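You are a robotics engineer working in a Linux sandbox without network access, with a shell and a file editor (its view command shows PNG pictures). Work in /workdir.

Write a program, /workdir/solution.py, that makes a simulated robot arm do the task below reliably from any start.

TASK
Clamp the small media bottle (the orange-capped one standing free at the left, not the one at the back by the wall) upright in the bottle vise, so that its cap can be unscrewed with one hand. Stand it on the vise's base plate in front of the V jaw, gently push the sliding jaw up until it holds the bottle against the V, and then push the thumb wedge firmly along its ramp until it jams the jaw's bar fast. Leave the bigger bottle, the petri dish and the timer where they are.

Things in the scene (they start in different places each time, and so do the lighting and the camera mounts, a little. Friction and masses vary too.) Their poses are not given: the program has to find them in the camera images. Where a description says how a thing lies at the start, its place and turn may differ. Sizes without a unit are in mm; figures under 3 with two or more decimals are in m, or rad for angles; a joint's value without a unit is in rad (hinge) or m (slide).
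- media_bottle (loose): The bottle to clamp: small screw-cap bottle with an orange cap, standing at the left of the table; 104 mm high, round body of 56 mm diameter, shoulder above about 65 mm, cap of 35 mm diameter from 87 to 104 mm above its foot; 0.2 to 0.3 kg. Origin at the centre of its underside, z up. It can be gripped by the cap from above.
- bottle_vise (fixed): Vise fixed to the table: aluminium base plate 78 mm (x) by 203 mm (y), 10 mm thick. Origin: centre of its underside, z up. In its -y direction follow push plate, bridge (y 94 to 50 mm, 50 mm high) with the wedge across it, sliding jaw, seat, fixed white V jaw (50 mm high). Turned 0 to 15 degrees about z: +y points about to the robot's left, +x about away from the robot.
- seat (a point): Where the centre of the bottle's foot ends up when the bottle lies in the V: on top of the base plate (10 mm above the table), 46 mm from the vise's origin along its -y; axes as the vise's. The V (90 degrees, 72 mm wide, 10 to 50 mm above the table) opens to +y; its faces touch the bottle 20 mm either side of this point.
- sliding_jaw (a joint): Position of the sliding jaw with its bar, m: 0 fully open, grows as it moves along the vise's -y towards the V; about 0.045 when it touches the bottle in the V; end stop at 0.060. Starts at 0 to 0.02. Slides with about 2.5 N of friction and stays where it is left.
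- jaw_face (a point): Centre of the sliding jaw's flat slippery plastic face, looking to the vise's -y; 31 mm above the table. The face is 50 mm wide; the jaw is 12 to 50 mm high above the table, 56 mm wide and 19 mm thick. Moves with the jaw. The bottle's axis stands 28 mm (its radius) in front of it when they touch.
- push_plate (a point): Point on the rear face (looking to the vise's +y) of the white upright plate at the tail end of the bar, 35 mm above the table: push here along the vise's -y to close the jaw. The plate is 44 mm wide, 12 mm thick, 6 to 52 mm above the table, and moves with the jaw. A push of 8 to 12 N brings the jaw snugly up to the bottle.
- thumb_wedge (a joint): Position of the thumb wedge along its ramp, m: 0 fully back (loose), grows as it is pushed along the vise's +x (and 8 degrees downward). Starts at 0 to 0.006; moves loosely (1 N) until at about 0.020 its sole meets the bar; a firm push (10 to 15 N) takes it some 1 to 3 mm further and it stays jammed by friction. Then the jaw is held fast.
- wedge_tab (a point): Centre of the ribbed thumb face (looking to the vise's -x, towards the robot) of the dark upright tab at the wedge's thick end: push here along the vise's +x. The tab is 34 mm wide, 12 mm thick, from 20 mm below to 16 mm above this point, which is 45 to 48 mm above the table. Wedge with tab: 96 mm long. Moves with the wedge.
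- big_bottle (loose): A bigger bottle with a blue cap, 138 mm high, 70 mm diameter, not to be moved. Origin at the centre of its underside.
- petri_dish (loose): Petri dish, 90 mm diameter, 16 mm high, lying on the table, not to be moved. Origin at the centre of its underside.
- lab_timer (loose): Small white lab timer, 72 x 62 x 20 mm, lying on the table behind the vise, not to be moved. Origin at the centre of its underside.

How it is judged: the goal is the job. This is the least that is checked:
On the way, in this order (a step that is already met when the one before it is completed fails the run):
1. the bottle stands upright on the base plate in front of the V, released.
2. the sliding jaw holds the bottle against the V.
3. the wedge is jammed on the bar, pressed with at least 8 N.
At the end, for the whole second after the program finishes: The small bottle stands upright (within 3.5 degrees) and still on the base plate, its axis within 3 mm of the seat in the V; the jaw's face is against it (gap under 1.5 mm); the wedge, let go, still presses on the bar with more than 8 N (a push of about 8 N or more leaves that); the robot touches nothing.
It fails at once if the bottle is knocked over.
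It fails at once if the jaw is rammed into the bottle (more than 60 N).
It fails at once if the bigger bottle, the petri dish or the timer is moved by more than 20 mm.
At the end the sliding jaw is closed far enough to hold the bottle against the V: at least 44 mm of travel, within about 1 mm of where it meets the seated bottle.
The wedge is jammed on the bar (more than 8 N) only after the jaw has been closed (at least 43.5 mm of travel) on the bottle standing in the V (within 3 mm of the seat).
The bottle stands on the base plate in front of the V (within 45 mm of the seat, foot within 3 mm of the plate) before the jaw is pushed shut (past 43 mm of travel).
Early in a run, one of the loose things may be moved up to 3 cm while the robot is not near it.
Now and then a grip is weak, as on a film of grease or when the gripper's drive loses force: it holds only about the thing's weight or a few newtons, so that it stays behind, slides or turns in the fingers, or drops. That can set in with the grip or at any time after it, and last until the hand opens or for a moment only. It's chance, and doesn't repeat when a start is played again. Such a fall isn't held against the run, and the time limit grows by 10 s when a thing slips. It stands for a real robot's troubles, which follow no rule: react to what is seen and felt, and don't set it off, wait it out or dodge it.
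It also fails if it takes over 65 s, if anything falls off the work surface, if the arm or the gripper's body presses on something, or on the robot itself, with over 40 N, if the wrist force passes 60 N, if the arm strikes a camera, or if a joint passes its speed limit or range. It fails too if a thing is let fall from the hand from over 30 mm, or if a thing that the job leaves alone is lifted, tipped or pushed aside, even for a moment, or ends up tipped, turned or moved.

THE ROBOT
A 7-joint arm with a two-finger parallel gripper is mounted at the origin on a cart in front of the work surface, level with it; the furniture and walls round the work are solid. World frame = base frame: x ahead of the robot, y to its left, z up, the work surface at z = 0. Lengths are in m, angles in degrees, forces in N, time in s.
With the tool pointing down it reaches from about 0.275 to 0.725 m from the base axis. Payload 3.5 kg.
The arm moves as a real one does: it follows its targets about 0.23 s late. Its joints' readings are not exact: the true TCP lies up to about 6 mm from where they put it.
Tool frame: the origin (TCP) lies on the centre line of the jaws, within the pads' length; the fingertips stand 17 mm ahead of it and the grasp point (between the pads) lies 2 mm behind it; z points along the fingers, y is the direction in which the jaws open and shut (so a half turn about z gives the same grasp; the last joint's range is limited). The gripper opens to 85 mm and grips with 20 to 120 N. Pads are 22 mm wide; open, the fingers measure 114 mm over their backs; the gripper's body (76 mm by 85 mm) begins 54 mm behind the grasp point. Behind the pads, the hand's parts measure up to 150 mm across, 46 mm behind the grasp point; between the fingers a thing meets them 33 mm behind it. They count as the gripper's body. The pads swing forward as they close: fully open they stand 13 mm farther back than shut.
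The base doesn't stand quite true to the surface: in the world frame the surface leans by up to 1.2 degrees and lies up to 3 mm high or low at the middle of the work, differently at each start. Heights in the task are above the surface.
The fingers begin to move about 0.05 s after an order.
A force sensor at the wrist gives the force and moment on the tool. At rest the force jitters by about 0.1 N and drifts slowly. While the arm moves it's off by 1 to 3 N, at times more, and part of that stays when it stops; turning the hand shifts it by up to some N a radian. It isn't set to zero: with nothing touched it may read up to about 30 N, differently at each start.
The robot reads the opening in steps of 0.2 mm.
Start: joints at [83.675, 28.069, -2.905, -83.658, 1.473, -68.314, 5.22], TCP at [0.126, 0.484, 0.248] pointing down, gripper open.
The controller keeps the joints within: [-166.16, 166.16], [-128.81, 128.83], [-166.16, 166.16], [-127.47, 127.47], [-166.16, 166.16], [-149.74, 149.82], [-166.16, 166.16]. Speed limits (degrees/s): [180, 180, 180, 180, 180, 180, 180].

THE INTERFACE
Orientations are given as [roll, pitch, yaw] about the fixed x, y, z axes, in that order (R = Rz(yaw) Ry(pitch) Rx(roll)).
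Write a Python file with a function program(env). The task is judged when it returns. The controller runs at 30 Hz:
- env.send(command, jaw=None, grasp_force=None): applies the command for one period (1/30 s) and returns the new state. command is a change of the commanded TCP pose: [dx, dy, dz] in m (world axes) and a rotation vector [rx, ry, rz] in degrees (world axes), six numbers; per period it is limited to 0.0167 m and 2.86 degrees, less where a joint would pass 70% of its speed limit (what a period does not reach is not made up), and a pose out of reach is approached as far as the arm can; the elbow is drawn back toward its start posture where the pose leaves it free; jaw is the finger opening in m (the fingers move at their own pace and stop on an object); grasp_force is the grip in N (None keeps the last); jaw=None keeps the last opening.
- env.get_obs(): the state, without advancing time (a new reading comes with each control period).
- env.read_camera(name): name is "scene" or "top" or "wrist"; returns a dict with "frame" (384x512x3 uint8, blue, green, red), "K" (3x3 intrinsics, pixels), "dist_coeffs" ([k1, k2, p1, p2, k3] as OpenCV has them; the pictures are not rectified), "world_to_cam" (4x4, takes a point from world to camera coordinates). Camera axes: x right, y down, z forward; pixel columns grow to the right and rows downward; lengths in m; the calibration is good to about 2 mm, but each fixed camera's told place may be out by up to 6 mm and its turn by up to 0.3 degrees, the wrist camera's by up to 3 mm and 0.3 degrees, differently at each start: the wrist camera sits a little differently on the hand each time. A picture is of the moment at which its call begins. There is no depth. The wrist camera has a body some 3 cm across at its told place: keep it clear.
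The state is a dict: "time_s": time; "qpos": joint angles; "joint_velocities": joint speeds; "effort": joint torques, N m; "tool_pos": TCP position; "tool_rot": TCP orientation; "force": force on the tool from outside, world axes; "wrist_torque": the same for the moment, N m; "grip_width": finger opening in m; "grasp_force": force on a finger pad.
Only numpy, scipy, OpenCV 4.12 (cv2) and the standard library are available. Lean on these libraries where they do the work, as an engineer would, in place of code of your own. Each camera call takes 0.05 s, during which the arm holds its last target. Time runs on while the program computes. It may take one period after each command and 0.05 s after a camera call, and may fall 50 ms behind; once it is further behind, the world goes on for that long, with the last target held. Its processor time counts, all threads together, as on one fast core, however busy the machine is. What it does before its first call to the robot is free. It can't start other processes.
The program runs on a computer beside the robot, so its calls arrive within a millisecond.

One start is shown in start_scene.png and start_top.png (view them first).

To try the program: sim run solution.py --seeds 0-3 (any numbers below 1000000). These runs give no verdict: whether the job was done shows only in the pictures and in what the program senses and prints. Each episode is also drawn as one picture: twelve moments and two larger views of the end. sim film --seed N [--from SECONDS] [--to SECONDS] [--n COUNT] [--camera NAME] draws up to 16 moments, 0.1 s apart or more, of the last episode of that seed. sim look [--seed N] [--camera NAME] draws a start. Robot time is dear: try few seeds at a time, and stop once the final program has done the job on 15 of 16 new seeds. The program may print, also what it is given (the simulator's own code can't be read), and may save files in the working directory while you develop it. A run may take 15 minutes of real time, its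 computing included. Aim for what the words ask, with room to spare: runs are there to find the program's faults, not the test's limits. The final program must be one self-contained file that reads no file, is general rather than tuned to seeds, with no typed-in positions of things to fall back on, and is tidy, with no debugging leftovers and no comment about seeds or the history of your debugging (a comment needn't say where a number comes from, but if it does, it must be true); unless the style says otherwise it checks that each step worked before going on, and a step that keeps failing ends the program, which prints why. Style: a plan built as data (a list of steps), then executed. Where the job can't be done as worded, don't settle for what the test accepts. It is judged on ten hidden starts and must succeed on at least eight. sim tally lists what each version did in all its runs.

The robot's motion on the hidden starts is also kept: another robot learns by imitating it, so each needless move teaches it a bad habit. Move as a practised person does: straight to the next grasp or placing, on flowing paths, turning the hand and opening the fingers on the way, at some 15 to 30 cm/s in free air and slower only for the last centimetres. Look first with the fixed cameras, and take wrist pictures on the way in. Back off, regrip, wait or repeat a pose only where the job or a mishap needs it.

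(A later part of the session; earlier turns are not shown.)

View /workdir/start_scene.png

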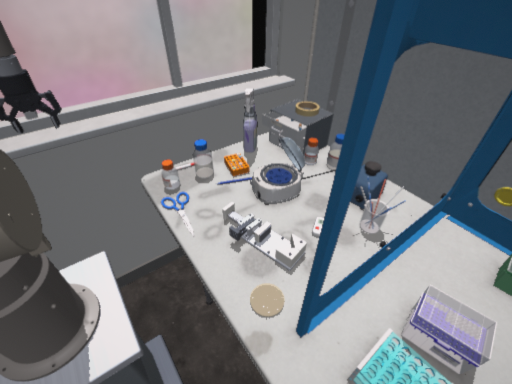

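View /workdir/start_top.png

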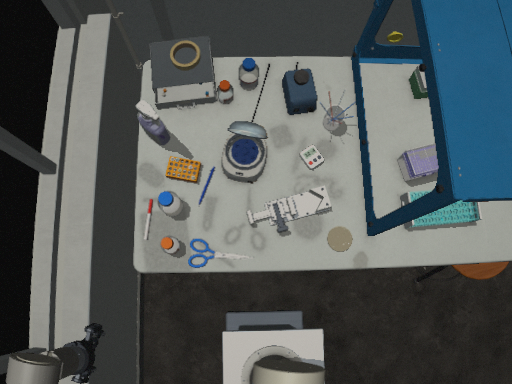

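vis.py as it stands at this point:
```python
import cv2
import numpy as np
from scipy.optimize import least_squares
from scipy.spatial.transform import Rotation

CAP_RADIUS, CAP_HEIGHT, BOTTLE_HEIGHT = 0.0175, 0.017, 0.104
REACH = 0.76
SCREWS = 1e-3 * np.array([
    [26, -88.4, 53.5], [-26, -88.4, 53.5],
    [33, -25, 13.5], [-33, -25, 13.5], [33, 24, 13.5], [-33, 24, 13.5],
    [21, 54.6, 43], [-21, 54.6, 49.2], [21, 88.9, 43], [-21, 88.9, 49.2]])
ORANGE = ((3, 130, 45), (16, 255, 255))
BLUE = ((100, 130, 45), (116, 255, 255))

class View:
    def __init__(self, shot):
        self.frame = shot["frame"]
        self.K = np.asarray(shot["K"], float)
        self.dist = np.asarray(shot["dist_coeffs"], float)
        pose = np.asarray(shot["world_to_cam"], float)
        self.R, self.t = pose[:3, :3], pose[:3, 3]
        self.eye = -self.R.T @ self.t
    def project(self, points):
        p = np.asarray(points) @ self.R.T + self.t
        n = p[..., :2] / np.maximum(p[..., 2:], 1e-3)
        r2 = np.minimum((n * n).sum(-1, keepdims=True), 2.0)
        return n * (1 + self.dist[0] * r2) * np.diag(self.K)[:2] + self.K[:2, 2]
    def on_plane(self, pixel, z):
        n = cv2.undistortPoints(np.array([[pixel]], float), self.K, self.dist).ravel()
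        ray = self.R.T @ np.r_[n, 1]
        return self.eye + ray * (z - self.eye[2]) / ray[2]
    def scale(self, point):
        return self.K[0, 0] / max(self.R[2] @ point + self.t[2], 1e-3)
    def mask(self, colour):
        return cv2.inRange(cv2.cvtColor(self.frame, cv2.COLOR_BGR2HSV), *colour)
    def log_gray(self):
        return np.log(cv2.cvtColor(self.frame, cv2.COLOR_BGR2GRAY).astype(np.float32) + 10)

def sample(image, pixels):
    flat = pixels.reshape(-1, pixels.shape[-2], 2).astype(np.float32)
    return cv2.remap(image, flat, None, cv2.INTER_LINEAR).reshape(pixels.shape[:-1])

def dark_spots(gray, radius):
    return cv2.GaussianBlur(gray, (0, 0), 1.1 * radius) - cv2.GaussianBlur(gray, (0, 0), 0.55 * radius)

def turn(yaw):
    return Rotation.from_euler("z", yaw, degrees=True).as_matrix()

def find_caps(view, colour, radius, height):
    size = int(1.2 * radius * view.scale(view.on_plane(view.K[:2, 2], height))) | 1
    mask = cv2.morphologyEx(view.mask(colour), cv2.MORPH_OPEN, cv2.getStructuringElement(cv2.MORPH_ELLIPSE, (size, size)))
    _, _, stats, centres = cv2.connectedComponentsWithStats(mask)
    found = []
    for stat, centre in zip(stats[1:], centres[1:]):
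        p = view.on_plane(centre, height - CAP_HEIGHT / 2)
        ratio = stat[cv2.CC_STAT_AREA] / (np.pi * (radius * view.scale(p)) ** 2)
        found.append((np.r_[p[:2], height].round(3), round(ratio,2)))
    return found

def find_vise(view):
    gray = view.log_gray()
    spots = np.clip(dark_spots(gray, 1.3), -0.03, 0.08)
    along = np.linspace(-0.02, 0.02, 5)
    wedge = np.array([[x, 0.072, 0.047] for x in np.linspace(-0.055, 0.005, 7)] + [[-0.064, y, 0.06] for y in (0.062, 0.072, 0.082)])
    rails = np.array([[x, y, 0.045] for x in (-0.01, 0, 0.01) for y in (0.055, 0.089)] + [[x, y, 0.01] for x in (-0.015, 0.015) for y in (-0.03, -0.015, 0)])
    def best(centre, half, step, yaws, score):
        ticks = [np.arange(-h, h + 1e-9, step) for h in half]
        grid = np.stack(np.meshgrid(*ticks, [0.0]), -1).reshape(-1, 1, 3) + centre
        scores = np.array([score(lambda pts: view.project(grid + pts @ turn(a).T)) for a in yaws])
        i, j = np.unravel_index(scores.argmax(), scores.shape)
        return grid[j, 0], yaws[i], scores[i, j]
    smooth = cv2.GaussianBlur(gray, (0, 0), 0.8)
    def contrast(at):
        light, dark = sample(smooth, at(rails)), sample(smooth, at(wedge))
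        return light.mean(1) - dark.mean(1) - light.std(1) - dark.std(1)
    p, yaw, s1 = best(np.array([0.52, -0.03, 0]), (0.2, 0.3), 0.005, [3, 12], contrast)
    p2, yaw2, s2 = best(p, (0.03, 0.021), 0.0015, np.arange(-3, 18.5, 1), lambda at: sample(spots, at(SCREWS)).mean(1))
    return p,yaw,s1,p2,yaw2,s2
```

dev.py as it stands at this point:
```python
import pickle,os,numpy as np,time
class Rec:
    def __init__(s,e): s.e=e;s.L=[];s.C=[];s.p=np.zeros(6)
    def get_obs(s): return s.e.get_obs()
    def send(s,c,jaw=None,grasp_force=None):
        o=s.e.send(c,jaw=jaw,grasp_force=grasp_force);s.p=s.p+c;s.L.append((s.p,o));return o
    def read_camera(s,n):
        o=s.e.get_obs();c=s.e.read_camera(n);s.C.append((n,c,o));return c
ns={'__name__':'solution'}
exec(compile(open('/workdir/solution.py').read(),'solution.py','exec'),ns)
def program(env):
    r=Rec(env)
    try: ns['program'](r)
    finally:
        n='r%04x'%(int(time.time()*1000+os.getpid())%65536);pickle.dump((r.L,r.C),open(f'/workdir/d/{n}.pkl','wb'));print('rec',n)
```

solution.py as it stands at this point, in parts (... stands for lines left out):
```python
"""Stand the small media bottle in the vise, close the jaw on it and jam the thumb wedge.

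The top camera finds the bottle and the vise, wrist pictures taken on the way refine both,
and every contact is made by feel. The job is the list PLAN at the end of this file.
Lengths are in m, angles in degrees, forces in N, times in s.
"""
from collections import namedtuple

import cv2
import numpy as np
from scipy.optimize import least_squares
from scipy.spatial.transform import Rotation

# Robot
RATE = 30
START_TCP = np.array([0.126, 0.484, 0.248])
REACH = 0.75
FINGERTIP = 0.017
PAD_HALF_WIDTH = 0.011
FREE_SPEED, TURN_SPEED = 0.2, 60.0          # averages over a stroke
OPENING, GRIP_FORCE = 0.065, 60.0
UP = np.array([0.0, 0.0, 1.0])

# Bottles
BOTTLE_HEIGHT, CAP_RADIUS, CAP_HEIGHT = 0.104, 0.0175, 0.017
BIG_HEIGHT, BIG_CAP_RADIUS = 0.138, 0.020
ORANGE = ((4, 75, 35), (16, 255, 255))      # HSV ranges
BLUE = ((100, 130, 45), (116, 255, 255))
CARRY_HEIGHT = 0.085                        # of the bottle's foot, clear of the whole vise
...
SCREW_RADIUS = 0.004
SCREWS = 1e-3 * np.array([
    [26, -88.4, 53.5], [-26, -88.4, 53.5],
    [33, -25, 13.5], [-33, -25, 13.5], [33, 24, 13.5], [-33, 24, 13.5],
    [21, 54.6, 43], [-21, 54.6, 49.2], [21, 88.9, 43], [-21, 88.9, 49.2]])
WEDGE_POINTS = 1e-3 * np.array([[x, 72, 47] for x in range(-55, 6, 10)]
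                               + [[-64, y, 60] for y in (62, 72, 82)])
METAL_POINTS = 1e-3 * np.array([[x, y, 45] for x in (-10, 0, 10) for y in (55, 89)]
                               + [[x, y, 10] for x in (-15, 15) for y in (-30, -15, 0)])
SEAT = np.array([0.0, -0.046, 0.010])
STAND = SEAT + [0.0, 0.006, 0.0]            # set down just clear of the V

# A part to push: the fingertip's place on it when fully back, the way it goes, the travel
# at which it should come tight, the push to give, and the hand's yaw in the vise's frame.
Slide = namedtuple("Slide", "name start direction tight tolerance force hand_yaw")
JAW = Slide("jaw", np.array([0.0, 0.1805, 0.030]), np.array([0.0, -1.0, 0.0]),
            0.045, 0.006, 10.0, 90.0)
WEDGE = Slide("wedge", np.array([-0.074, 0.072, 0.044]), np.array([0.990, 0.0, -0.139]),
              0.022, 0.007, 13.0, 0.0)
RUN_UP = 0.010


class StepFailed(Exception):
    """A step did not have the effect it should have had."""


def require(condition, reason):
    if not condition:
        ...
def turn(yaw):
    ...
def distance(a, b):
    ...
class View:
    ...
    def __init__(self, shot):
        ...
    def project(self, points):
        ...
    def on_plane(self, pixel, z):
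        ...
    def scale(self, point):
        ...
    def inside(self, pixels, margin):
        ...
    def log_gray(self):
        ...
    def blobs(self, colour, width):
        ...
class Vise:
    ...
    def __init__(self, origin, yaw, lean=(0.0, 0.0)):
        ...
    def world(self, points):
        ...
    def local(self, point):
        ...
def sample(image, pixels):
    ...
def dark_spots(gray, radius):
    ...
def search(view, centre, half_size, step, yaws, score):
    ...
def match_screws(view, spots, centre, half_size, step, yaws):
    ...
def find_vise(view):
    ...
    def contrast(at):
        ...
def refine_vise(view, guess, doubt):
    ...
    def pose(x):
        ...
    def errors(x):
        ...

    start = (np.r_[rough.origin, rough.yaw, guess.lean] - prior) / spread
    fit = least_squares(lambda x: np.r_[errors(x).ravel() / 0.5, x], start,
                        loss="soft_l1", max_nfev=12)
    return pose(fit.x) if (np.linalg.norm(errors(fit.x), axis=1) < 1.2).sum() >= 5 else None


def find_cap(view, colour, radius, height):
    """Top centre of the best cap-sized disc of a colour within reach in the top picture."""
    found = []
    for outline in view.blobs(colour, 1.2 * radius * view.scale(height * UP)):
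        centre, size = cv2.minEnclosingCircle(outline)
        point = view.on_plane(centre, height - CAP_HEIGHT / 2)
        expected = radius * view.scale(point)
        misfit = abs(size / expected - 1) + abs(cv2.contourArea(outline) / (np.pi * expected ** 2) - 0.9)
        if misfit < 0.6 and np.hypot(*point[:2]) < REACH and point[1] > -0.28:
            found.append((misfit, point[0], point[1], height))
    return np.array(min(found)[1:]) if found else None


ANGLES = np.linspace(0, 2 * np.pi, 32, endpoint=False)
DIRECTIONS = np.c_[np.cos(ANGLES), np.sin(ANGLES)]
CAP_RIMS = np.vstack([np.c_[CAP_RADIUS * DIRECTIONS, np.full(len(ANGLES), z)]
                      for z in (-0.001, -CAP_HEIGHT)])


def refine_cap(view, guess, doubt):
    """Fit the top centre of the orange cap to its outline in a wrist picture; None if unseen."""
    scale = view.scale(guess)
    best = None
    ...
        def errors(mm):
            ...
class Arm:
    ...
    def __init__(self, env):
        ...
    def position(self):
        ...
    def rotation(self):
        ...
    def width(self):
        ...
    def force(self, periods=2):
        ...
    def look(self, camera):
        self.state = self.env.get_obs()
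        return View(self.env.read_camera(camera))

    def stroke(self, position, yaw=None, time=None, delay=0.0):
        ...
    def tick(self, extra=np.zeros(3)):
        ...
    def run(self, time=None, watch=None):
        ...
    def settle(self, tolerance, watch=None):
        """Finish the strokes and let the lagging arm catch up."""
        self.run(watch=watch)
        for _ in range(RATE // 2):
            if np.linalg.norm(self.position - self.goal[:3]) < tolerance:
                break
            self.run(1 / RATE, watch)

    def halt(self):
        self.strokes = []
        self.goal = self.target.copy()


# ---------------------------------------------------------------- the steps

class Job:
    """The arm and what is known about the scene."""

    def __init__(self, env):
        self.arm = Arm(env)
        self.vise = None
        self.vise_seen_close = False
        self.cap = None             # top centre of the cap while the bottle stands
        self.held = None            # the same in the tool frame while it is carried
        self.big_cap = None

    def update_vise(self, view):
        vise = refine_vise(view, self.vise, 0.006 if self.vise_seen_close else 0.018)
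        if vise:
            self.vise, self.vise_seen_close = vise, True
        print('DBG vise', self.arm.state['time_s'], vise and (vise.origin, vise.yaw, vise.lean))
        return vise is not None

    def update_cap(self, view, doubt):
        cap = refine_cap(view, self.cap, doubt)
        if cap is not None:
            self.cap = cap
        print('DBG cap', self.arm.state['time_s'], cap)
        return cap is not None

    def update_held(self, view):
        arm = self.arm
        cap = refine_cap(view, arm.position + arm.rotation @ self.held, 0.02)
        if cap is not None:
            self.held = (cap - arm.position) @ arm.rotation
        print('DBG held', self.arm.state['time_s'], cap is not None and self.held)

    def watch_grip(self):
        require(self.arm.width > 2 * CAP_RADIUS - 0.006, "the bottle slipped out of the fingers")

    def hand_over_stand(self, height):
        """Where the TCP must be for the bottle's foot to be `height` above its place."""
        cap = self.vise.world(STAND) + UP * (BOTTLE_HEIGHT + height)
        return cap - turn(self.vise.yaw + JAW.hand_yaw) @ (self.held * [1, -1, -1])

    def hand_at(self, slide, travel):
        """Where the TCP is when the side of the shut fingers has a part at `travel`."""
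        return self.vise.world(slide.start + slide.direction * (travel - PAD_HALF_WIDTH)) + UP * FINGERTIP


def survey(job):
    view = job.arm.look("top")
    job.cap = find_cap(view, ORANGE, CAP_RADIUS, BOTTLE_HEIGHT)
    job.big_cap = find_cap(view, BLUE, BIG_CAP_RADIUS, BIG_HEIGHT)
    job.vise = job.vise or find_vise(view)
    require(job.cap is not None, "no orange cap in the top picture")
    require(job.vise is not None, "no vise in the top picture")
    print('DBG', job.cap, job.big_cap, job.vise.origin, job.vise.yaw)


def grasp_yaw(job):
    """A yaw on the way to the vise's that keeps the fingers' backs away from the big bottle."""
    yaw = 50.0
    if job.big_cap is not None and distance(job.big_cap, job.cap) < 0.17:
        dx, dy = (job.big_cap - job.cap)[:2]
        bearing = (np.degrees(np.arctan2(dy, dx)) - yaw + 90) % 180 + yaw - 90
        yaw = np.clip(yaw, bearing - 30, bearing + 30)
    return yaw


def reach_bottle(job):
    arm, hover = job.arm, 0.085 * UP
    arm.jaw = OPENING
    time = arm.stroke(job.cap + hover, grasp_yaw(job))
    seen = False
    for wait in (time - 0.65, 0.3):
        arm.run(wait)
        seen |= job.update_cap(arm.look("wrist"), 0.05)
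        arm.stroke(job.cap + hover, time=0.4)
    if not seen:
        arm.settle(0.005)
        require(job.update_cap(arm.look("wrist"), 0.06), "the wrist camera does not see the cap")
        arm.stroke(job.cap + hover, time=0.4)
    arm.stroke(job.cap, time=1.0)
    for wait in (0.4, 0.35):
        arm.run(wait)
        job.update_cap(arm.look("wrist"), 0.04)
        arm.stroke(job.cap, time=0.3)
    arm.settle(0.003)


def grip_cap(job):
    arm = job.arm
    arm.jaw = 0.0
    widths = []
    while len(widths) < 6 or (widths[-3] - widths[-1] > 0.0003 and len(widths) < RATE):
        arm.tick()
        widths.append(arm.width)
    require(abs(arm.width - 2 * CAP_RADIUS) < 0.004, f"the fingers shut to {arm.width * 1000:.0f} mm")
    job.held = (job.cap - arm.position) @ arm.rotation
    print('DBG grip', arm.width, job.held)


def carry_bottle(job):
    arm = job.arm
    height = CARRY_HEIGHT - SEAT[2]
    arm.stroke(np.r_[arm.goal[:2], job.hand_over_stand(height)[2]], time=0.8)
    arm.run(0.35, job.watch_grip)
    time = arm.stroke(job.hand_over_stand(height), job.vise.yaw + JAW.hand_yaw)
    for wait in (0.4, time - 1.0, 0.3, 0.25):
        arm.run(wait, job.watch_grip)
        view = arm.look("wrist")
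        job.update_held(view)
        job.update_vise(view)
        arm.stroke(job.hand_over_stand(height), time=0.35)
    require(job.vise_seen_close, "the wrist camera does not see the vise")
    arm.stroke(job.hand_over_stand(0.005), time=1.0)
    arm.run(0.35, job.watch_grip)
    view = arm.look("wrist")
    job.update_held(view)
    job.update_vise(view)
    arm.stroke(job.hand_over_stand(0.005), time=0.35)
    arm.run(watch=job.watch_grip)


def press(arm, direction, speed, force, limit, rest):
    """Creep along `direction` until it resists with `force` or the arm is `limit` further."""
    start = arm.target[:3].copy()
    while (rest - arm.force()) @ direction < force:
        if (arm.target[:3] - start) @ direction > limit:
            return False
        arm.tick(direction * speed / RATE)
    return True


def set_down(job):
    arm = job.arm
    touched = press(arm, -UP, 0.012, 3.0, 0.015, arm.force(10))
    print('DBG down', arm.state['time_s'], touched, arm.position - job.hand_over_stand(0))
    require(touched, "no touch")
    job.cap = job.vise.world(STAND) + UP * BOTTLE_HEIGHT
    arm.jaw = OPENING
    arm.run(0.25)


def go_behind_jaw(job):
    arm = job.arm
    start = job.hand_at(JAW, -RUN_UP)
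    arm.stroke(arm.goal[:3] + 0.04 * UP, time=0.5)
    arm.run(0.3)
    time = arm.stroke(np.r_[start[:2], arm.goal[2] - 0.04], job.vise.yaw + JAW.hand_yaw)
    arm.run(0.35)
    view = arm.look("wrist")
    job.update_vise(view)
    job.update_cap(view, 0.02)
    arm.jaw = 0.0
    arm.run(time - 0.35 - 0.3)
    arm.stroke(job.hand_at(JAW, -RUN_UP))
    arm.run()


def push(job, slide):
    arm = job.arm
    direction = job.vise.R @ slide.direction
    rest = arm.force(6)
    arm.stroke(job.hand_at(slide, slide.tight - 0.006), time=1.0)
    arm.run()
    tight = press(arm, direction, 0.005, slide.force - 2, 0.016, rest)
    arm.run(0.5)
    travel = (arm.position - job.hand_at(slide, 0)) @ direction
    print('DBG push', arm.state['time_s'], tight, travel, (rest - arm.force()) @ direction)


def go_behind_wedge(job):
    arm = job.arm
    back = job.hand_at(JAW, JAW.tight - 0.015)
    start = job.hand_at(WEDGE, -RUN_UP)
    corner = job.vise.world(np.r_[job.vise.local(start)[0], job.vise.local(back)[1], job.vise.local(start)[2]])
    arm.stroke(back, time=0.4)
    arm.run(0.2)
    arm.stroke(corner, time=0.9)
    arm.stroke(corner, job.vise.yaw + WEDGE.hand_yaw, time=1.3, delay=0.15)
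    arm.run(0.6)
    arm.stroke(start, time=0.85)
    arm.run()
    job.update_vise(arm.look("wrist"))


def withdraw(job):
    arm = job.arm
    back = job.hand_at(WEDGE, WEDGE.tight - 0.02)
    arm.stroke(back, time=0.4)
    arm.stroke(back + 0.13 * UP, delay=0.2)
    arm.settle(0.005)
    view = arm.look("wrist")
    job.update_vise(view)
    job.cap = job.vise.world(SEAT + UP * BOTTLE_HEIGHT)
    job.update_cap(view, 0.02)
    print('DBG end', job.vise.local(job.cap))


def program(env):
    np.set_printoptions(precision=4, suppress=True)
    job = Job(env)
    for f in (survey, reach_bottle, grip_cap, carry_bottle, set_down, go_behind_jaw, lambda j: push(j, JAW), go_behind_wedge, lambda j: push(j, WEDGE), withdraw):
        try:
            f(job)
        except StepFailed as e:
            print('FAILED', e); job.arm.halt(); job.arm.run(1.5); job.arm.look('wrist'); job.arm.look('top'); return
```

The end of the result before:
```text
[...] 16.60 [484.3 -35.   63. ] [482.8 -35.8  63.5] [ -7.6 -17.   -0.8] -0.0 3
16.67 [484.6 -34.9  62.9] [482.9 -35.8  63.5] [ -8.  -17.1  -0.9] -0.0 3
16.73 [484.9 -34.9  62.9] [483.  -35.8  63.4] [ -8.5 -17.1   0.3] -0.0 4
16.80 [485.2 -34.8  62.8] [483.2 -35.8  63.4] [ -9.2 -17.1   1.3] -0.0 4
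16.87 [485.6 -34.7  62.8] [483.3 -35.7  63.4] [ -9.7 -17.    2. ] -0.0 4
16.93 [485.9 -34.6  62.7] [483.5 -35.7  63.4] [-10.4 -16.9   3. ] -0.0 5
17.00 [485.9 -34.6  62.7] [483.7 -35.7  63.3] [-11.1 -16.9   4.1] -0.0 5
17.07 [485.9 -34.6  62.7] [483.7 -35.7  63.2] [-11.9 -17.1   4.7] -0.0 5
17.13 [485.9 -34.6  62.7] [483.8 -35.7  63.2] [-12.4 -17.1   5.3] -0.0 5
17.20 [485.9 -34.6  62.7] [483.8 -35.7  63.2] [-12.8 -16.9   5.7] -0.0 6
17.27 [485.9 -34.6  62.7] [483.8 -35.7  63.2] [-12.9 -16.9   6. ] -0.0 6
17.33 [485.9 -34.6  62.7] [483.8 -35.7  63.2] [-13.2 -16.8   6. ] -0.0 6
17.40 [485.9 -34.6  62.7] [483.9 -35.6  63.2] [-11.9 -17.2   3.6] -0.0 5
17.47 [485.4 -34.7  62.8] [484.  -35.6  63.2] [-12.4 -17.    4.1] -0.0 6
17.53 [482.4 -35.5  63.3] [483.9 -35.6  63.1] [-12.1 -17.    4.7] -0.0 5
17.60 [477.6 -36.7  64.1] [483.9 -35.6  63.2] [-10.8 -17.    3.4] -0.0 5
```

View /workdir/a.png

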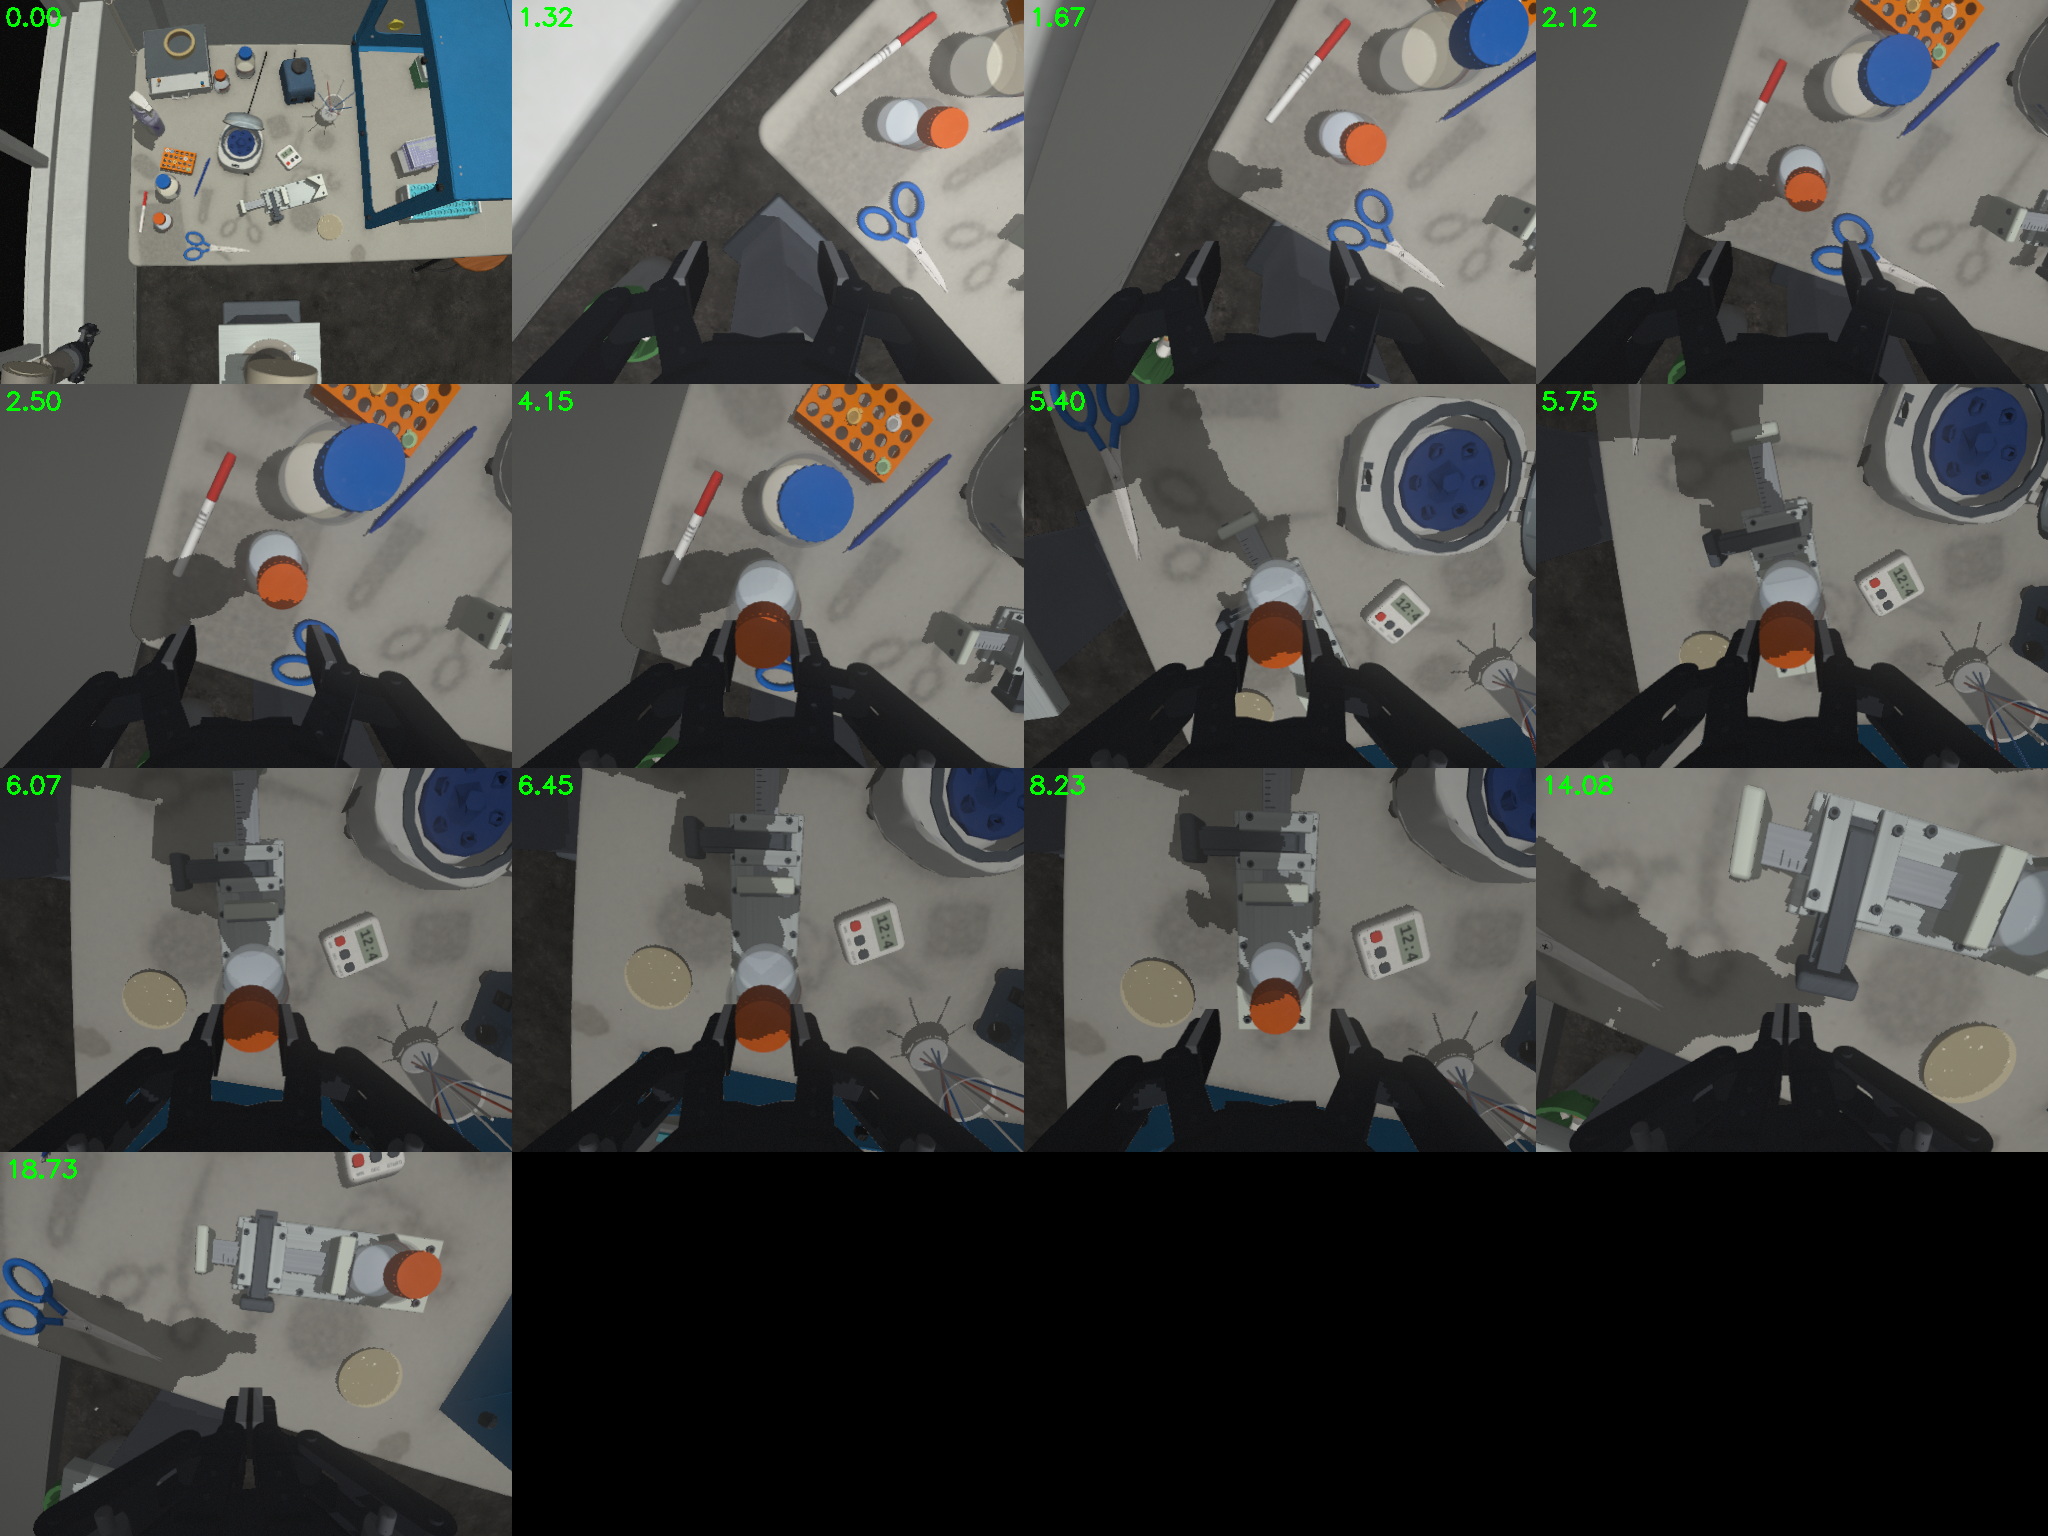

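```bash
cd /workdir; cat > t3.py <<'E'
from solution import *
import pickle
np.set_printoptions(precision=2,suppress=True,linewidth=170)
L,C=pickle.load(open('d/rdace.pkl','rb'));L2,C2=pickle.load(open('d/close.pkl','rb'))
V=[View(c) for n,c,o in C]
def ext(v,p):
    b=min(v.blobs(ORANGE,9),key=lambda o:np.linalg.norm(o.mean(0)-v.project(p)));return (b@DIRECTIONS.T).max(0)+.3
def rims(r,r2,t,b):return np.vstack([np.c_[q*DIRECTIONS,np.full(32,z)] for q,z in ((r,-t),(r2,-b))])/1e3
g=Vise([.561,-.09,.002],13.8)
ve=refine_vise(V[12],g,.006);v8=refine_vise(V[10],g,.006)
pe=ve.world(SEAT+UP*.104)
A=[V[1],V[2],V[3],View(C2[1][0]),View(C2[2][0])];pa=np.array([.483,.331,.106])
EA=[ext(v,pa) for v in A];Ee=ext(V[12],pe);p8=v8.world(STAND+UP*.104);E8=ext(V[10],p8)
def res(x,s=0):
    R=rims(x[0],x[0],x[1],x[2]);f=lambda v,p,e:(v.project(p+R)@DIRECTIONS.T).max(0)-e
    r=[f(v,pa+x[3:6]/1e3,e) for v,e in zip(A,EA)]+[f(V[12],pe+np.r_[x[6:8],0]/1e3,Ee),f(V[10],p8+np.r_[x[8:10],0]/1e3,E8)]
    return r if s else np.concatenate(r)
r=least_squares(res,np.r_[18,1,17,np.zeros(7)]);print(r.x,[round(np.abs(e).mean(),2) for e in res(r.x,1)])
r=least_squares(lambda x:res(np.r_[x[0],.5,x[1:]]),np.r_[18,17,np.zeros(7)]);print(r.x,r.cost)
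import solution
for rad in (18,18.3,18.6):
  solution.CAP_RIMS=rims(rad,rad,.5,17)
  print(rad,[refine_cap(v,pa,.05)*1e3 for v in A],ve.local(refine_cap(V[12],pe,.05))*1e3,v8.local(refine_cap(V[10],p8,.05))*1e3,refine_cap(V[4],pa,.05)*1e3,(refine_cap(V[8],C[8][2]['tool_pos'],.05)-C[8][2]['tool_pos'])*1e3)
E
python3 t3.py
```

```text
[18.24  0.97 20.3  -1.58 -2.09 -0.45  0.25 -0.95  2.53 -4.84] [np.float64(0.31), np.float64(0.38), np.float64(0.33), np.float64(0.37), np.float64(0.46), np.float64(0.19), np.float64(0.21)]
[18.22 19.83 -1.59 -2.07 -0.89  0.18 -0.68  2.47 -4.58] 18.105792188619986
18 [array([477.22, 333.93, 114.05]), array([481.28, 329.98, 108.83]), array([482.21, 329.24, 107.91]), array([478.  , 333.12, 112.44]), array([481.64, 330.1 , 107.85])] [ -0.06 -43.14 118.99] [  1.31 -42.12 118.17] [505.48 319.02 108.11] [-0.47 -0.77 -4.34]
18.3 [array([478.5 , 332.23, 110.83]), array([481.41, 328.88, 105.62]), array([481.33, 328.72, 104.83]), array([479.32, 331.65, 109.13]), array([481.76, 329.5 , 104.45])] [ -0.03 -44.81 116.15] [  1.29 -43.44 115.81] [504.66 318.44 105.48] [-0.27 -1.95 -6.28]
18.6 [array([479.74, 330.6 , 107.73]), array([481.54, 327.77, 102.4 ]), array([480.43, 328.18, 101.71]), array([480.59, 330.23, 105.94]), array([481.88, 328.88, 100.99])] [ -0.   -46.44 113.36] [  1.27 -44.75 113.49] [503.84 317.86 102.84] [-0.08 -3.14 -8.22]
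```

```bash
cd /workdir; python3 - <<'E'
s=open('solution.py').read()
head,rest=s.split('# ---------------------------------------------------------------- the steps')
def rep(a,b):
    global head
    assert a in head,a
    head=head.replace(a,b)
rep('0.065, 60.0','0.065, 40.0')
rep('[0.0, 0.006, 0.0]','[0.0, 0.007, 0.0]')
rep('''CAP_RIMS = np.vstack([np.c_[CAP_RADIUS * DIRECTIONS, np.full(len(ANGLES), z)]
                      for z in (-0.001, -CAP_HEIGHT)])''','''# The orange outline includes the cap's ribs and the collar under it.
CAP_RIMS = np.vstack([np.c_[0.0182 * DIRECTIONS, np.full(len(ANGLES), z)] for z in (-0.001, -0.020)])''')
a=head.index('def find_cap(');b=head.index('ANGLES =')
head=head[:a]+'''def find_caps(view, colour, radius, height):
    """Top centres of the cap-sized discs of a colour within reach, the best match first."""
    found = []
    for outline in view.blobs(colour, 1.2 * radius * view.scale(height * UP)):
        centre, size = cv2.minEnclosingCircle(outline)
        point = view.on_plane(centre, height - CAP_HEIGHT / 2)
        expected = radius * view.scale(point)
        filled = cv2.contourArea(outline) / (np.pi * expected ** 2)
        misfit = abs(size / expected - 1) + abs(filled - 0.9)
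        if misfit < 0.7 and np.hypot(*point[:2]) < REACH:
            found.append((misfit, point[0], point[1], height))
    return [np.array(entry[1:]) for entry in sorted(found)]


'''+head[b:]
rep('''            0.045, 0.006, 10.0, 90.0)''','''            0.045, 0.006, 9.5, 90.0)''')
rep('0.022, 0.007, 13.0, 0.0)','0.022, 0.007, 12.5, 0.0)')
rep('RUN_UP = 0.010\n','RUN_UP = 0.010\nMAX_TRIES = 3\n')
rep('''        self.state = self.env.get_obs()
        return View''','''        self.state = self.env.get_obs()
        return View''')
rep('''    def halt(self):
''','''    def work_fingers(self, opening):
        """Open or shut the fingers and wait until they are there or stopped."""
        self.jaw = opening
        widths = []
        while len(widths) < RATE and abs(self.width - opening) > 0.012:
            self.tick()
            widths.append(self.width)
            if len(widths) > 4 and abs(widths[-3] - widths[-1]) < 0.0003:
                break

    def halt(self):
''')
body='''# ---------------------------------------------------------------- the steps

class Job:
    """The arm and what is known about the scene."""

    def __init__(self, env):
        self.arm = Arm(env)
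        self.vise = None
        self.vise_seen_close = False
        self.cap = None             # top centre of the cap while the bottle stands
        self.held = None            # the same in the tool frame while it is carried
        self.big_cap = None

    def unsurveyed(self):
        return self.vise is None

    def holding(self):
        return self.held is not None

    def bottle_lost(self):
        return self.cap is None and not self.holding()

    def bottle_on_stand(self):
        if self.cap is None:
            return False
        offset = self.vise.local(self.cap) - STAND - UP * BOTTLE_HEIGHT
        return bool(np.all(np.abs(offset) < [0.008, 0.012, 0.007]))

    def bottle_to_fetch(self):
        return not self.holding() and not self.bottle_on_stand()

    def require_bottle(self, condition, reason):
        """Like require, but the bottle has to be looked for afresh after a failure."""
        if not condition:
            self.cap = self.held = None
            raise StepFailed(reason)

    def watch_grip(self):
        self.require_bottle(self.arm.width > 2 * CAP_RADIUS - 0.008,
                            "the bottle slipped out of the fingers")

    def update_vise(self, view):
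        vise = refine_vise(view, self.vise, 0.006 if self.vise_seen_close else 0.018)
        if vise:
            self.vise, self.vise_seen_close = vise, True

    def update_cap(self, view, doubt):
        cap = refine_cap(view, self.cap, doubt)
        if cap is not None:
            self.cap = cap
        return cap is not None

    def update_held(self, view):
        arm = self.arm
        cap = refine_cap(view, arm.position + arm.rotation @ self.held, 0.02)
        if cap is not None:
            self.held = (cap - arm.position) @ arm.rotation

    def hand_over_stand(self, height):
        """Where the TCP must be for the bottle's foot to be `height` above its place."""
        cap = self.vise.world(STAND) + UP * (BOTTLE_HEIGHT + height)
        return cap - turn(self.vise.yaw + JAW.hand_yaw) @ (self.held * [1, -1, -1])

    def hand_at(self, slide, travel):
        """Where the TCP is when the side of the shut fingers has a part at `travel`."""
        tip = slide.start + slide.direction * (travel - PAD_HALF_WIDTH)
        return self.vise.world(tip) + UP * FINGERTIP


def survey(job):
    view = job.arm.look("top")
    caps = find_caps(view, ORANGE, CAP_RADIUS, BOTTLE_HEIGHT)
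    require(caps, "no orange cap in the top picture")
    job.cap = caps[0]
    job.big_cap = min(find_caps(view, BLUE, BIG_CAP_RADIUS, BIG_HEIGHT),
                      key=lambda cap: distance(cap, job.cap), default=None)
    job.vise = find_vise(view)
    require(job.vise, "no vise in the top picture")


def find_bottle_again(job):
    """Look for the standing bottle from where the hand is, and from higher up if need be."""
    arm = job.arm
    arm.work_fingers(OPENING)
    for rise in (0.0, 0.08):
        if rise:
            arm.stroke(arm.goal[:3] + rise * UP)
            arm.settle(0.01)
        view = arm.look("wrist")
        job.update_vise(view)
        under_hand = np.r_[arm.position[:2], job.vise.origin[2] + BOTTLE_HEIGHT]
        job.cap = refine_cap(view, under_hand, 0.25)
        if job.cap is None:
            job.cap = next(iter(find_caps(arm.look("top"), ORANGE, CAP_RADIUS, BOTTLE_HEIGHT)), None)
        if job.cap is not None:
            return
    raise StepFailed("the bottle is not to be seen standing anywhere")


def grasp_yaw(job):
    """A yaw that takes little turning and keeps the fingers' backs away from the big bottle."""
    yaw = job.arm.goal[3]
    if job.big_cap is not None and distance(job.big_cap, job.cap) < 0.17:
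        dx, dy = (job.big_cap - job.cap)[:2]
        bearing = (np.degrees(np.arctan2(dy, dx)) + 45) % 180 - 45
        yaw = np.clip(yaw, bearing - 30, bearing + 30)
    return yaw


def reach_bottle(job):
    """Swing over the cap and down around it, steering by wrist pictures all the way."""
    arm, hover = job.arm, 0.085 * UP
    arm.jaw = OPENING
    time = arm.stroke(job.cap + hover, grasp_yaw(job))
    arm.run(time - 0.35)
    if not job.update_cap(arm.look("wrist"), 0.05):
        arm.settle(0.005)
        job.require_bottle(job.update_cap(arm.look("wrist"), 0.06), "the wrist camera misses the cap")
    arm.stroke(job.cap + hover, time=0.4)
    arm.stroke(job.cap, time=1.1)
    for _ in range(8):
        arm.run(0.3)
        before = job.cap
        job.update_cap(arm.look("wrist"), 0.05)
        if distance(job.cap, before) > 0.010:
            arm.halt()
            arm.stroke(np.r_[job.cap[:2], max(arm.goal[2], job.cap[2] + 0.03)], time=0.5)
            arm.stroke(job.cap, time=0.7, delay=0.3)
        else:
            arm.stroke(job.cap, time=0.25)
            if arm.position[2] - job.cap[2] < 0.035:
                break
    arm.settle(0.003)


def grip_cap(job):
    arm = job.arm
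    arm.work_fingers(0.0)
    job.require_bottle(abs(arm.width - 2 * CAP_RADIUS) < 0.005,
                       f"the fingers stopped at {arm.width * 1000:.0f} mm, not on the cap")
    job.held, job.cap = (job.cap - arm.position) @ arm.rotation, None


def side_step(start, end, obstacle):
    """The least sideways shift of `start` that gives the way to `end` room past the big bottle."""
    if obstacle is None or distance(start, end) < 0.05:
        return np.zeros(3)
    side = np.cross(UP, end - start) / distance(start, end)
    side *= 1 if side @ (start - obstacle) > 0 else -1
    room = min(0.10, distance(start, obstacle)) - 0.001
    for shift in np.arange(0, 0.2, 0.005):
        way = np.linspace(start + shift * side, end, 60)
        if np.linalg.norm((way - obstacle)[:, :2], axis=1).min() >= room:
            break
    return shift * side


def carry_bottle(job):
    """Lift, swing over the vise while fixing its pose, and come down to just above the plate."""
    arm, height = job.arm, CARRY_HEIGHT - SEAT[2]

    def steer(to_height):
        view = arm.look("wrist")
        job.update_held(view)
        job.update_vise(view)
        arm.stroke(job.hand_over_stand(to_height), time=0.35)

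    above = job.hand_over_stand(height)
    arm.stroke(np.r_[arm.goal[:2], above[2]], time=0.8)
    arm.stroke(arm.goal[:3] + side_step(arm.goal[:3], above, job.big_cap), time=0.7, delay=0.2)
    arm.run(0.35, job.watch_grip)
    time = arm.stroke(above, job.vise.yaw + JAW.hand_yaw)
    for wait in (max(time - 0.35, 0.45), 0.25):
        arm.run(wait, job.watch_grip)
        steer(height)
    if not job.vise_seen_close:
        arm.settle(0.003, job.watch_grip)
        steer(height)
        require(job.vise_seen_close, "the wrist camera misses the vise")
    rest = arm.force(10)

    def watch_way_down():
        job.watch_grip()
        if arm.force()[2] - rest[2] > 8.0:
            raise StepFailed("the bottle met something on the way down")

    arm.stroke(job.hand_over_stand(0.005), time=1.1)
    arm.run(0.3, watch_way_down)
    steer(0.005)
    arm.run(watch=watch_way_down)


def set_down(job):
    """Sink until the plate takes the bottle, let go, and see that it stands."""
    arm = job.arm
    rest = arm.force(10)
    while arm.force()[2] - rest[2] < 3.0 and arm.goal[2] > job.hand_over_stand(-0.009)[2]:
        arm.tick(-UP * 0.012 / RATE)
        job.watch_grip()
    arm.work_fingers(OPENING)
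    job.held, job.cap = None, job.vise.world(STAND) + UP * BOTTLE_HEIGHT
    job.require_bottle(job.update_cap(arm.look("wrist"), 0.03) and job.bottle_on_stand(),
                       "the bottle does not stand in front of the V")


def go_behind_jaw(job):
    """Arc over the vise, shutting the fingers once past the cap, and drop behind the push plate."""
    arm = job.arm
    start = job.hand_at(JAW, -RUN_UP)
    arm.stroke(np.r_[arm.goal[:2], max(arm.goal[2], job.cap[2] + 0.02)], time=0.4)
    time = arm.stroke(np.r_[start[:2], arm.goal[2]], job.vise.yaw + JAW.hand_yaw, delay=0.1)
    arm.run(0.6)
    arm.jaw = 0.0
    arm.run(time - 0.8)
    arm.stroke(start)
    arm.run()
    require(arm.width < 0.005, "the fingers did not shut")


def go_behind_wedge(job):
    """Leave the push plate and round the vise's near corner, turning the hand on the way."""
    arm = job.arm
    back, start = job.hand_at(JAW, JAW.tight - 0.015), job.hand_at(WEDGE, -RUN_UP)
    across = job.vise.R[:, 1]
    corner = start + across * ((back - start) @ across)
    arm.stroke(back, time=0.4)
    arm.stroke(corner, time=0.9, delay=0.2)
    arm.stroke(corner, job.vise.yaw + WEDGE.hand_yaw, time=1.35, delay=0.3)
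    arm.stroke(start, time=0.9, delay=0.75)
    arm.run()
    job.update_vise(arm.look("wrist"))


def push(job, slide):
    """Run a part most of its way, then ease it up to its force, yielding to sideways loads."""
    arm = job.arm
    direction = job.vise.R @ slide.direction
    rest = arm.force(4)

    def pushing():
        return (rest - arm.force(3)) @ direction

    def travel(position):
        return (position - job.hand_at(slide, 0.0)) @ direction

    def watch_force():
        require(pushing() < slide.force + 5.0, f"the {slide.name} is blocked")

    try:
        arm.stroke(job.hand_at(slide, slide.tight - 0.005), time=1.0)
        arm.run(watch=watch_force)
        for _ in range(6 * RATE):
            if pushing() >= slide.force or travel(arm.position) > slide.tight + slide.tolerance:
                break
            speed = 0.007 * np.clip((0.8 * slide.force - pushing()) / (0.5 * slide.force), 0.08, 1.0)
            sideways = arm.force(3) - rest + pushing() * direction
            arm.tick((speed * direction + 1.5e-4 * sideways) / RATE)
        result = f"{pushing():.1f} N at {travel(arm.position) * 1000:.1f} mm"
        require(pushing() >= slide.force and abs(travel(arm.position) - slide.tight) <= slide.tolerance,
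                f"the {slide.name} did not come tight where it should: {result}")
    except StepFailed:
        arm.halt()
        arm.stroke(job.hand_at(slide, -RUN_UP))
        arm.settle(0.002)
        raise
    print(f"{slide.name} tight: {result}")


def withdraw(job):
    arm = job.arm
    back = job.hand_at(WEDGE, WEDGE.tight - 0.02)
    arm.stroke(back, time=0.4)
    arm.stroke(back + 0.13 * UP, delay=0.2)
    arm.settle(0.02)


def inspect(job):
    view = job.arm.look("wrist")
    job.update_vise(view)
    require(job.update_cap(view, 0.03), "the cap is not to be seen in the vise")
    miss = distance(job.vise.local(job.cap), SEAT)
    require(miss < 0.005, f"the cap is {miss * 1000:.1f} mm off the seat")
    print(f"bottle clamped, its cap seen {miss * 1000:.1f} mm from the seat's axis")


# ---------------------------------------------------------------- the plan

# A step runs when `needed` holds; if it fails, the plan resumes at `retry_from` (default: itself).
Step = namedtuple("Step", "name action needed retry_from", defaults=(lambda job: True, None))

PLAN = [
    Step("survey", survey, Job.unsurveyed),
    Step("find bottle", find_bottle_again, Job.bottle_lost),
    Step("reach bottle", reach_bottle, Job.bottle_to_fetch, "find bottle"),
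    Step("grip cap", grip_cap, Job.bottle_to_fetch, "find bottle"),
    Step("carry bottle", carry_bottle, Job.holding, "find bottle"),
    Step("set down", set_down, Job.holding, "find bottle"),
    Step("go behind jaw", go_behind_jaw),
    Step("close jaw", partial(push, slide=JAW)),
    Step("go behind wedge", go_behind_wedge),
    Step("jam wedge", partial(push, slide=WEDGE)),
    Step("withdraw", withdraw),
    Step("inspect", inspect),
]


def program(env):
    job = Job(env)
    names = [step.name for step in PLAN]
    failures = Counter()
    index = 0
    while index < len(PLAN):
        step = PLAN[index]
        try:
            if step.needed(job):
                step.action(job)
            index += 1
        except StepFailed as failure:
            job.arm.halt()
            failures[step.name] += 1
            print(f"{job.arm.state['time_s']:.1f} s, {step.name}: {failure}")
            if failures[step.name] == MAX_TRIES:
                print(f"giving up: '{step.name}' failed {MAX_TRIES} times")
                return
            index = names.index(step.retry_from or step.name)
'''
rep('from collections import namedtuple\n','from collections import Counter, namedtuple\nfrom functools import partial\n')
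open('solution.py','w').write(head+body)
d=open('dev.py').read()
d=d.replace("def program(env):","""J=ns['Job']
def wrap(n,attr):
    f=getattr(J,n)
    def g(s,*a):
        b=getattr(s,attr);r=f(s,*a);v=getattr(s,attr)
        LOG.append('%.2f %s %s'%(s.arm.state['time_s'],attr,'MISS' if v is b else (np.r_[v.origin*1e3,v.yaw,v.lean] if attr=='vise' else v*1e3).round(1)));return r
    setattr(J,n,g)
LOG=[];np.set_printoptions(suppress=True)
wrap('update_vise','vise');wrap('update_cap','cap');wrap('update_held','held')
def program(env):""").replace("print('rec',n)","print('rec',n,'misses',[l for l in LOG if 'MISS' in l]);open(f'/workdir/d/{n}.txt','w').write('\\n'.join(LOG)+'\\n')")
open('dev.py','w').write(d)
E
sim run dev.py --seeds 6-9; tail -n 30 d/r*.txt
```

```text
seed 6: ran (22.0 s, 0.08 s of it while the program computed)
  peaks (forces smoothed over 0.04 s; joint_speed as a share of its limit): {'wrist_N': 13.04, 'joint_speed': 0.38}
  printed:
    jaw tight: 9.7 N at 44.8 mm
    wedge tight: 12.5 N at 21.6 mm
    bottle clamped, its cap seen 0.5 mm from the seat's axis
    rec rcb38 misses []
seed 7: ran (22.37 s)
  peaks (forces smoothed over 0.04 s; joint_speed as a share of its limit): {'wrist_N': 12.55, 'joint_speed': 0.31}
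  printed:
    jaw tight: 9.9 N at 43.8 mm
    wedge tight: 12.5 N at 22.1 mm
    bottle clamped, its cap seen 0.7 mm from the seat's axis
    rec rd963 misses []
seed 8: ran (22.82 s, 0.07 s of it while the program computed)
  peaks (forces smoothed over 0.04 s; joint_speed as a share of its limit): {'wrist_N': 12.23, 'joint_speed': 0.39}
  printed:
    jaw tight: 9.5 N at 43.8 mm
    wedge tight: 12.5 N at 22.8 mm
    bottle clamped, its cap seen 1.0 mm from the seat's axis
    rec r220d misses []
seed 9: ran (21.92 s, 0.07 s of it while the program computed)
  peaks (forces smoothed over 0.04 s; joint_speed as a share of its limit): {'wrist_N': 12.06, 'joint_speed': 0.36}
  printed:
    jaw tight: 9.5 N at 45.7 mm
    wedge tight: 12.5 N at 21.2 mm
    bottle clamped, its cap seen 1.2 mm from the seat's axis
    rec r2f49 misses []
seed 6 drawn, picture: /workdir/pics/film_18_6.png
seed 7 drawn, picture: /workdir/pics/film_18_7.png
seed 8 drawn, picture: /workdir/pics/film_18_8.png
seed 9 drawn, picture: /workdir/pics/film_18_9.png
4 run
==> d/r220d.txt <==
2.02 cap [567.1 329.2 104.2]
2.38 cap [566.3 329.3 102.8]
2.73 cap [566.  330.  104.4]
3.08 cap [565.8 329.9 104.7]
6.29 held [-0.1  0.1 -0.3]
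6.29 vise [ 573.4 -121.6    1.8   11.4   -0.2   -0. ]
6.61 held [-0.   0.1 -0.5]
6.61 vise [ 573.1 -121.4    1.5   11.7    0.     1.1]
6.96 held [ 0.1  0.1 -0.6]
6.96 vise [ 572.9 -121.2    2.9   11.3    0.2    1. ]
8.74 cap [ 580.8 -159.6  115.8]
14.39 vise [ 571.6 -122.     2.2   11.     0.1    0.8]
21.48 vise [ 572.3 -121.5    3.5   11.1    0.     0.5]
21.48 cap [ 581.3 -166.3  118.1]

==> d/r2f49.txt <==
2.22 cap [606.9 327.  100.4]
2.57 cap [605.4 327.5 100.7]
2.92 cap [604.8 327.8 102.2]
3.27 cap [604.7 327.6 102.2]
6.78 held [-0.7  2.3  1.1]
6.78 vise [ 649.5 -187.1    0.2   11.3    0.2    0.4]
7.10 held [-0.8  2.4  1.5]
7.10 vise [ 649.  -186.7    3.    11.3    0.2    0.7]
7.45 held [-0.7  2.3  1.4]
7.45 vise [ 648.7 -186.5    3.3   11.2    0.2    0.9]
9.30 cap [ 657.6 -225.1  115.7]
15.28 vise [ 648.  -190.5    2.9   11.    -0.1    0.9]
20.57 vise [ 648.7 -190.     4.1   11.2   -0.2    0.7]
20.57 cap [ 658.6 -235.9  117.1]

==> d/rcb38.txt <==
2.13 cap [561.9 301.5 109.4]
2.48 cap [561.4 301.4 110.1]
2.83 cap [561.4 301.2 110.1]
3.18 cap [561.4 301.1 110.4]
6.57 held [-0.   2.1 -0.5]
6.57 vise [ 578.9 -188.3    3.7    5.1    0.3    0.1]
6.88 held [ 0.1  2.1 -0.8]
6.88 vise [ 578.6 -188.4    5.2    5.     0.2    0.4]
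7.23 held [ 0.1  2.1 -0.7]
7.23 vise [ 578.6 -188.4    5.2    5.2    0.3    0.7]
8.98 cap [ 581.9 -228.4  118.6]
14.93 vise [ 577.6 -190.2    5.1    5.3    0.4    1. ]
20.65 vise [ 577.7 -190.     5.7    5.2    0.5    0.9]
20.65 cap [ 583.2 -236.7  119.5]

==> d/rd963.txt <==
2.18 cap [517.1 179.3 101.4]
2.53 cap [516.3 180.1 105. ]
2.88 cap [516.  180.3 105.2]
3.23 cap [501.9 173.7 107.1]
3.58 cap [501.8 173.7 106.8]
6.50 held [0.6 0.5 0.6]
6.50 vise [ 544.7 -126.2   -2.3    2.9    0.4   -0.1]
6.82 held [0.4 0.4 1.2]
6.82 vise [ 544.2 -125.3    1.7    2.8    1.5   -0. ]
7.17 held [0.4 0.4 1.2]
7.17 vise [ 544.4 -126.     2.1    3.1    1.6   -0. ]
9.15 cap [ 547.  -165.7  111.8]
14.73 vise [ 544.5 -125.4   -1.     3.1    1.4   -0. ]
21.02 vise [ 544.7 -125.3    0.3    2.9    1.5   -0.4]
21.02 cap [ 546.  -173.5  113.4]
```

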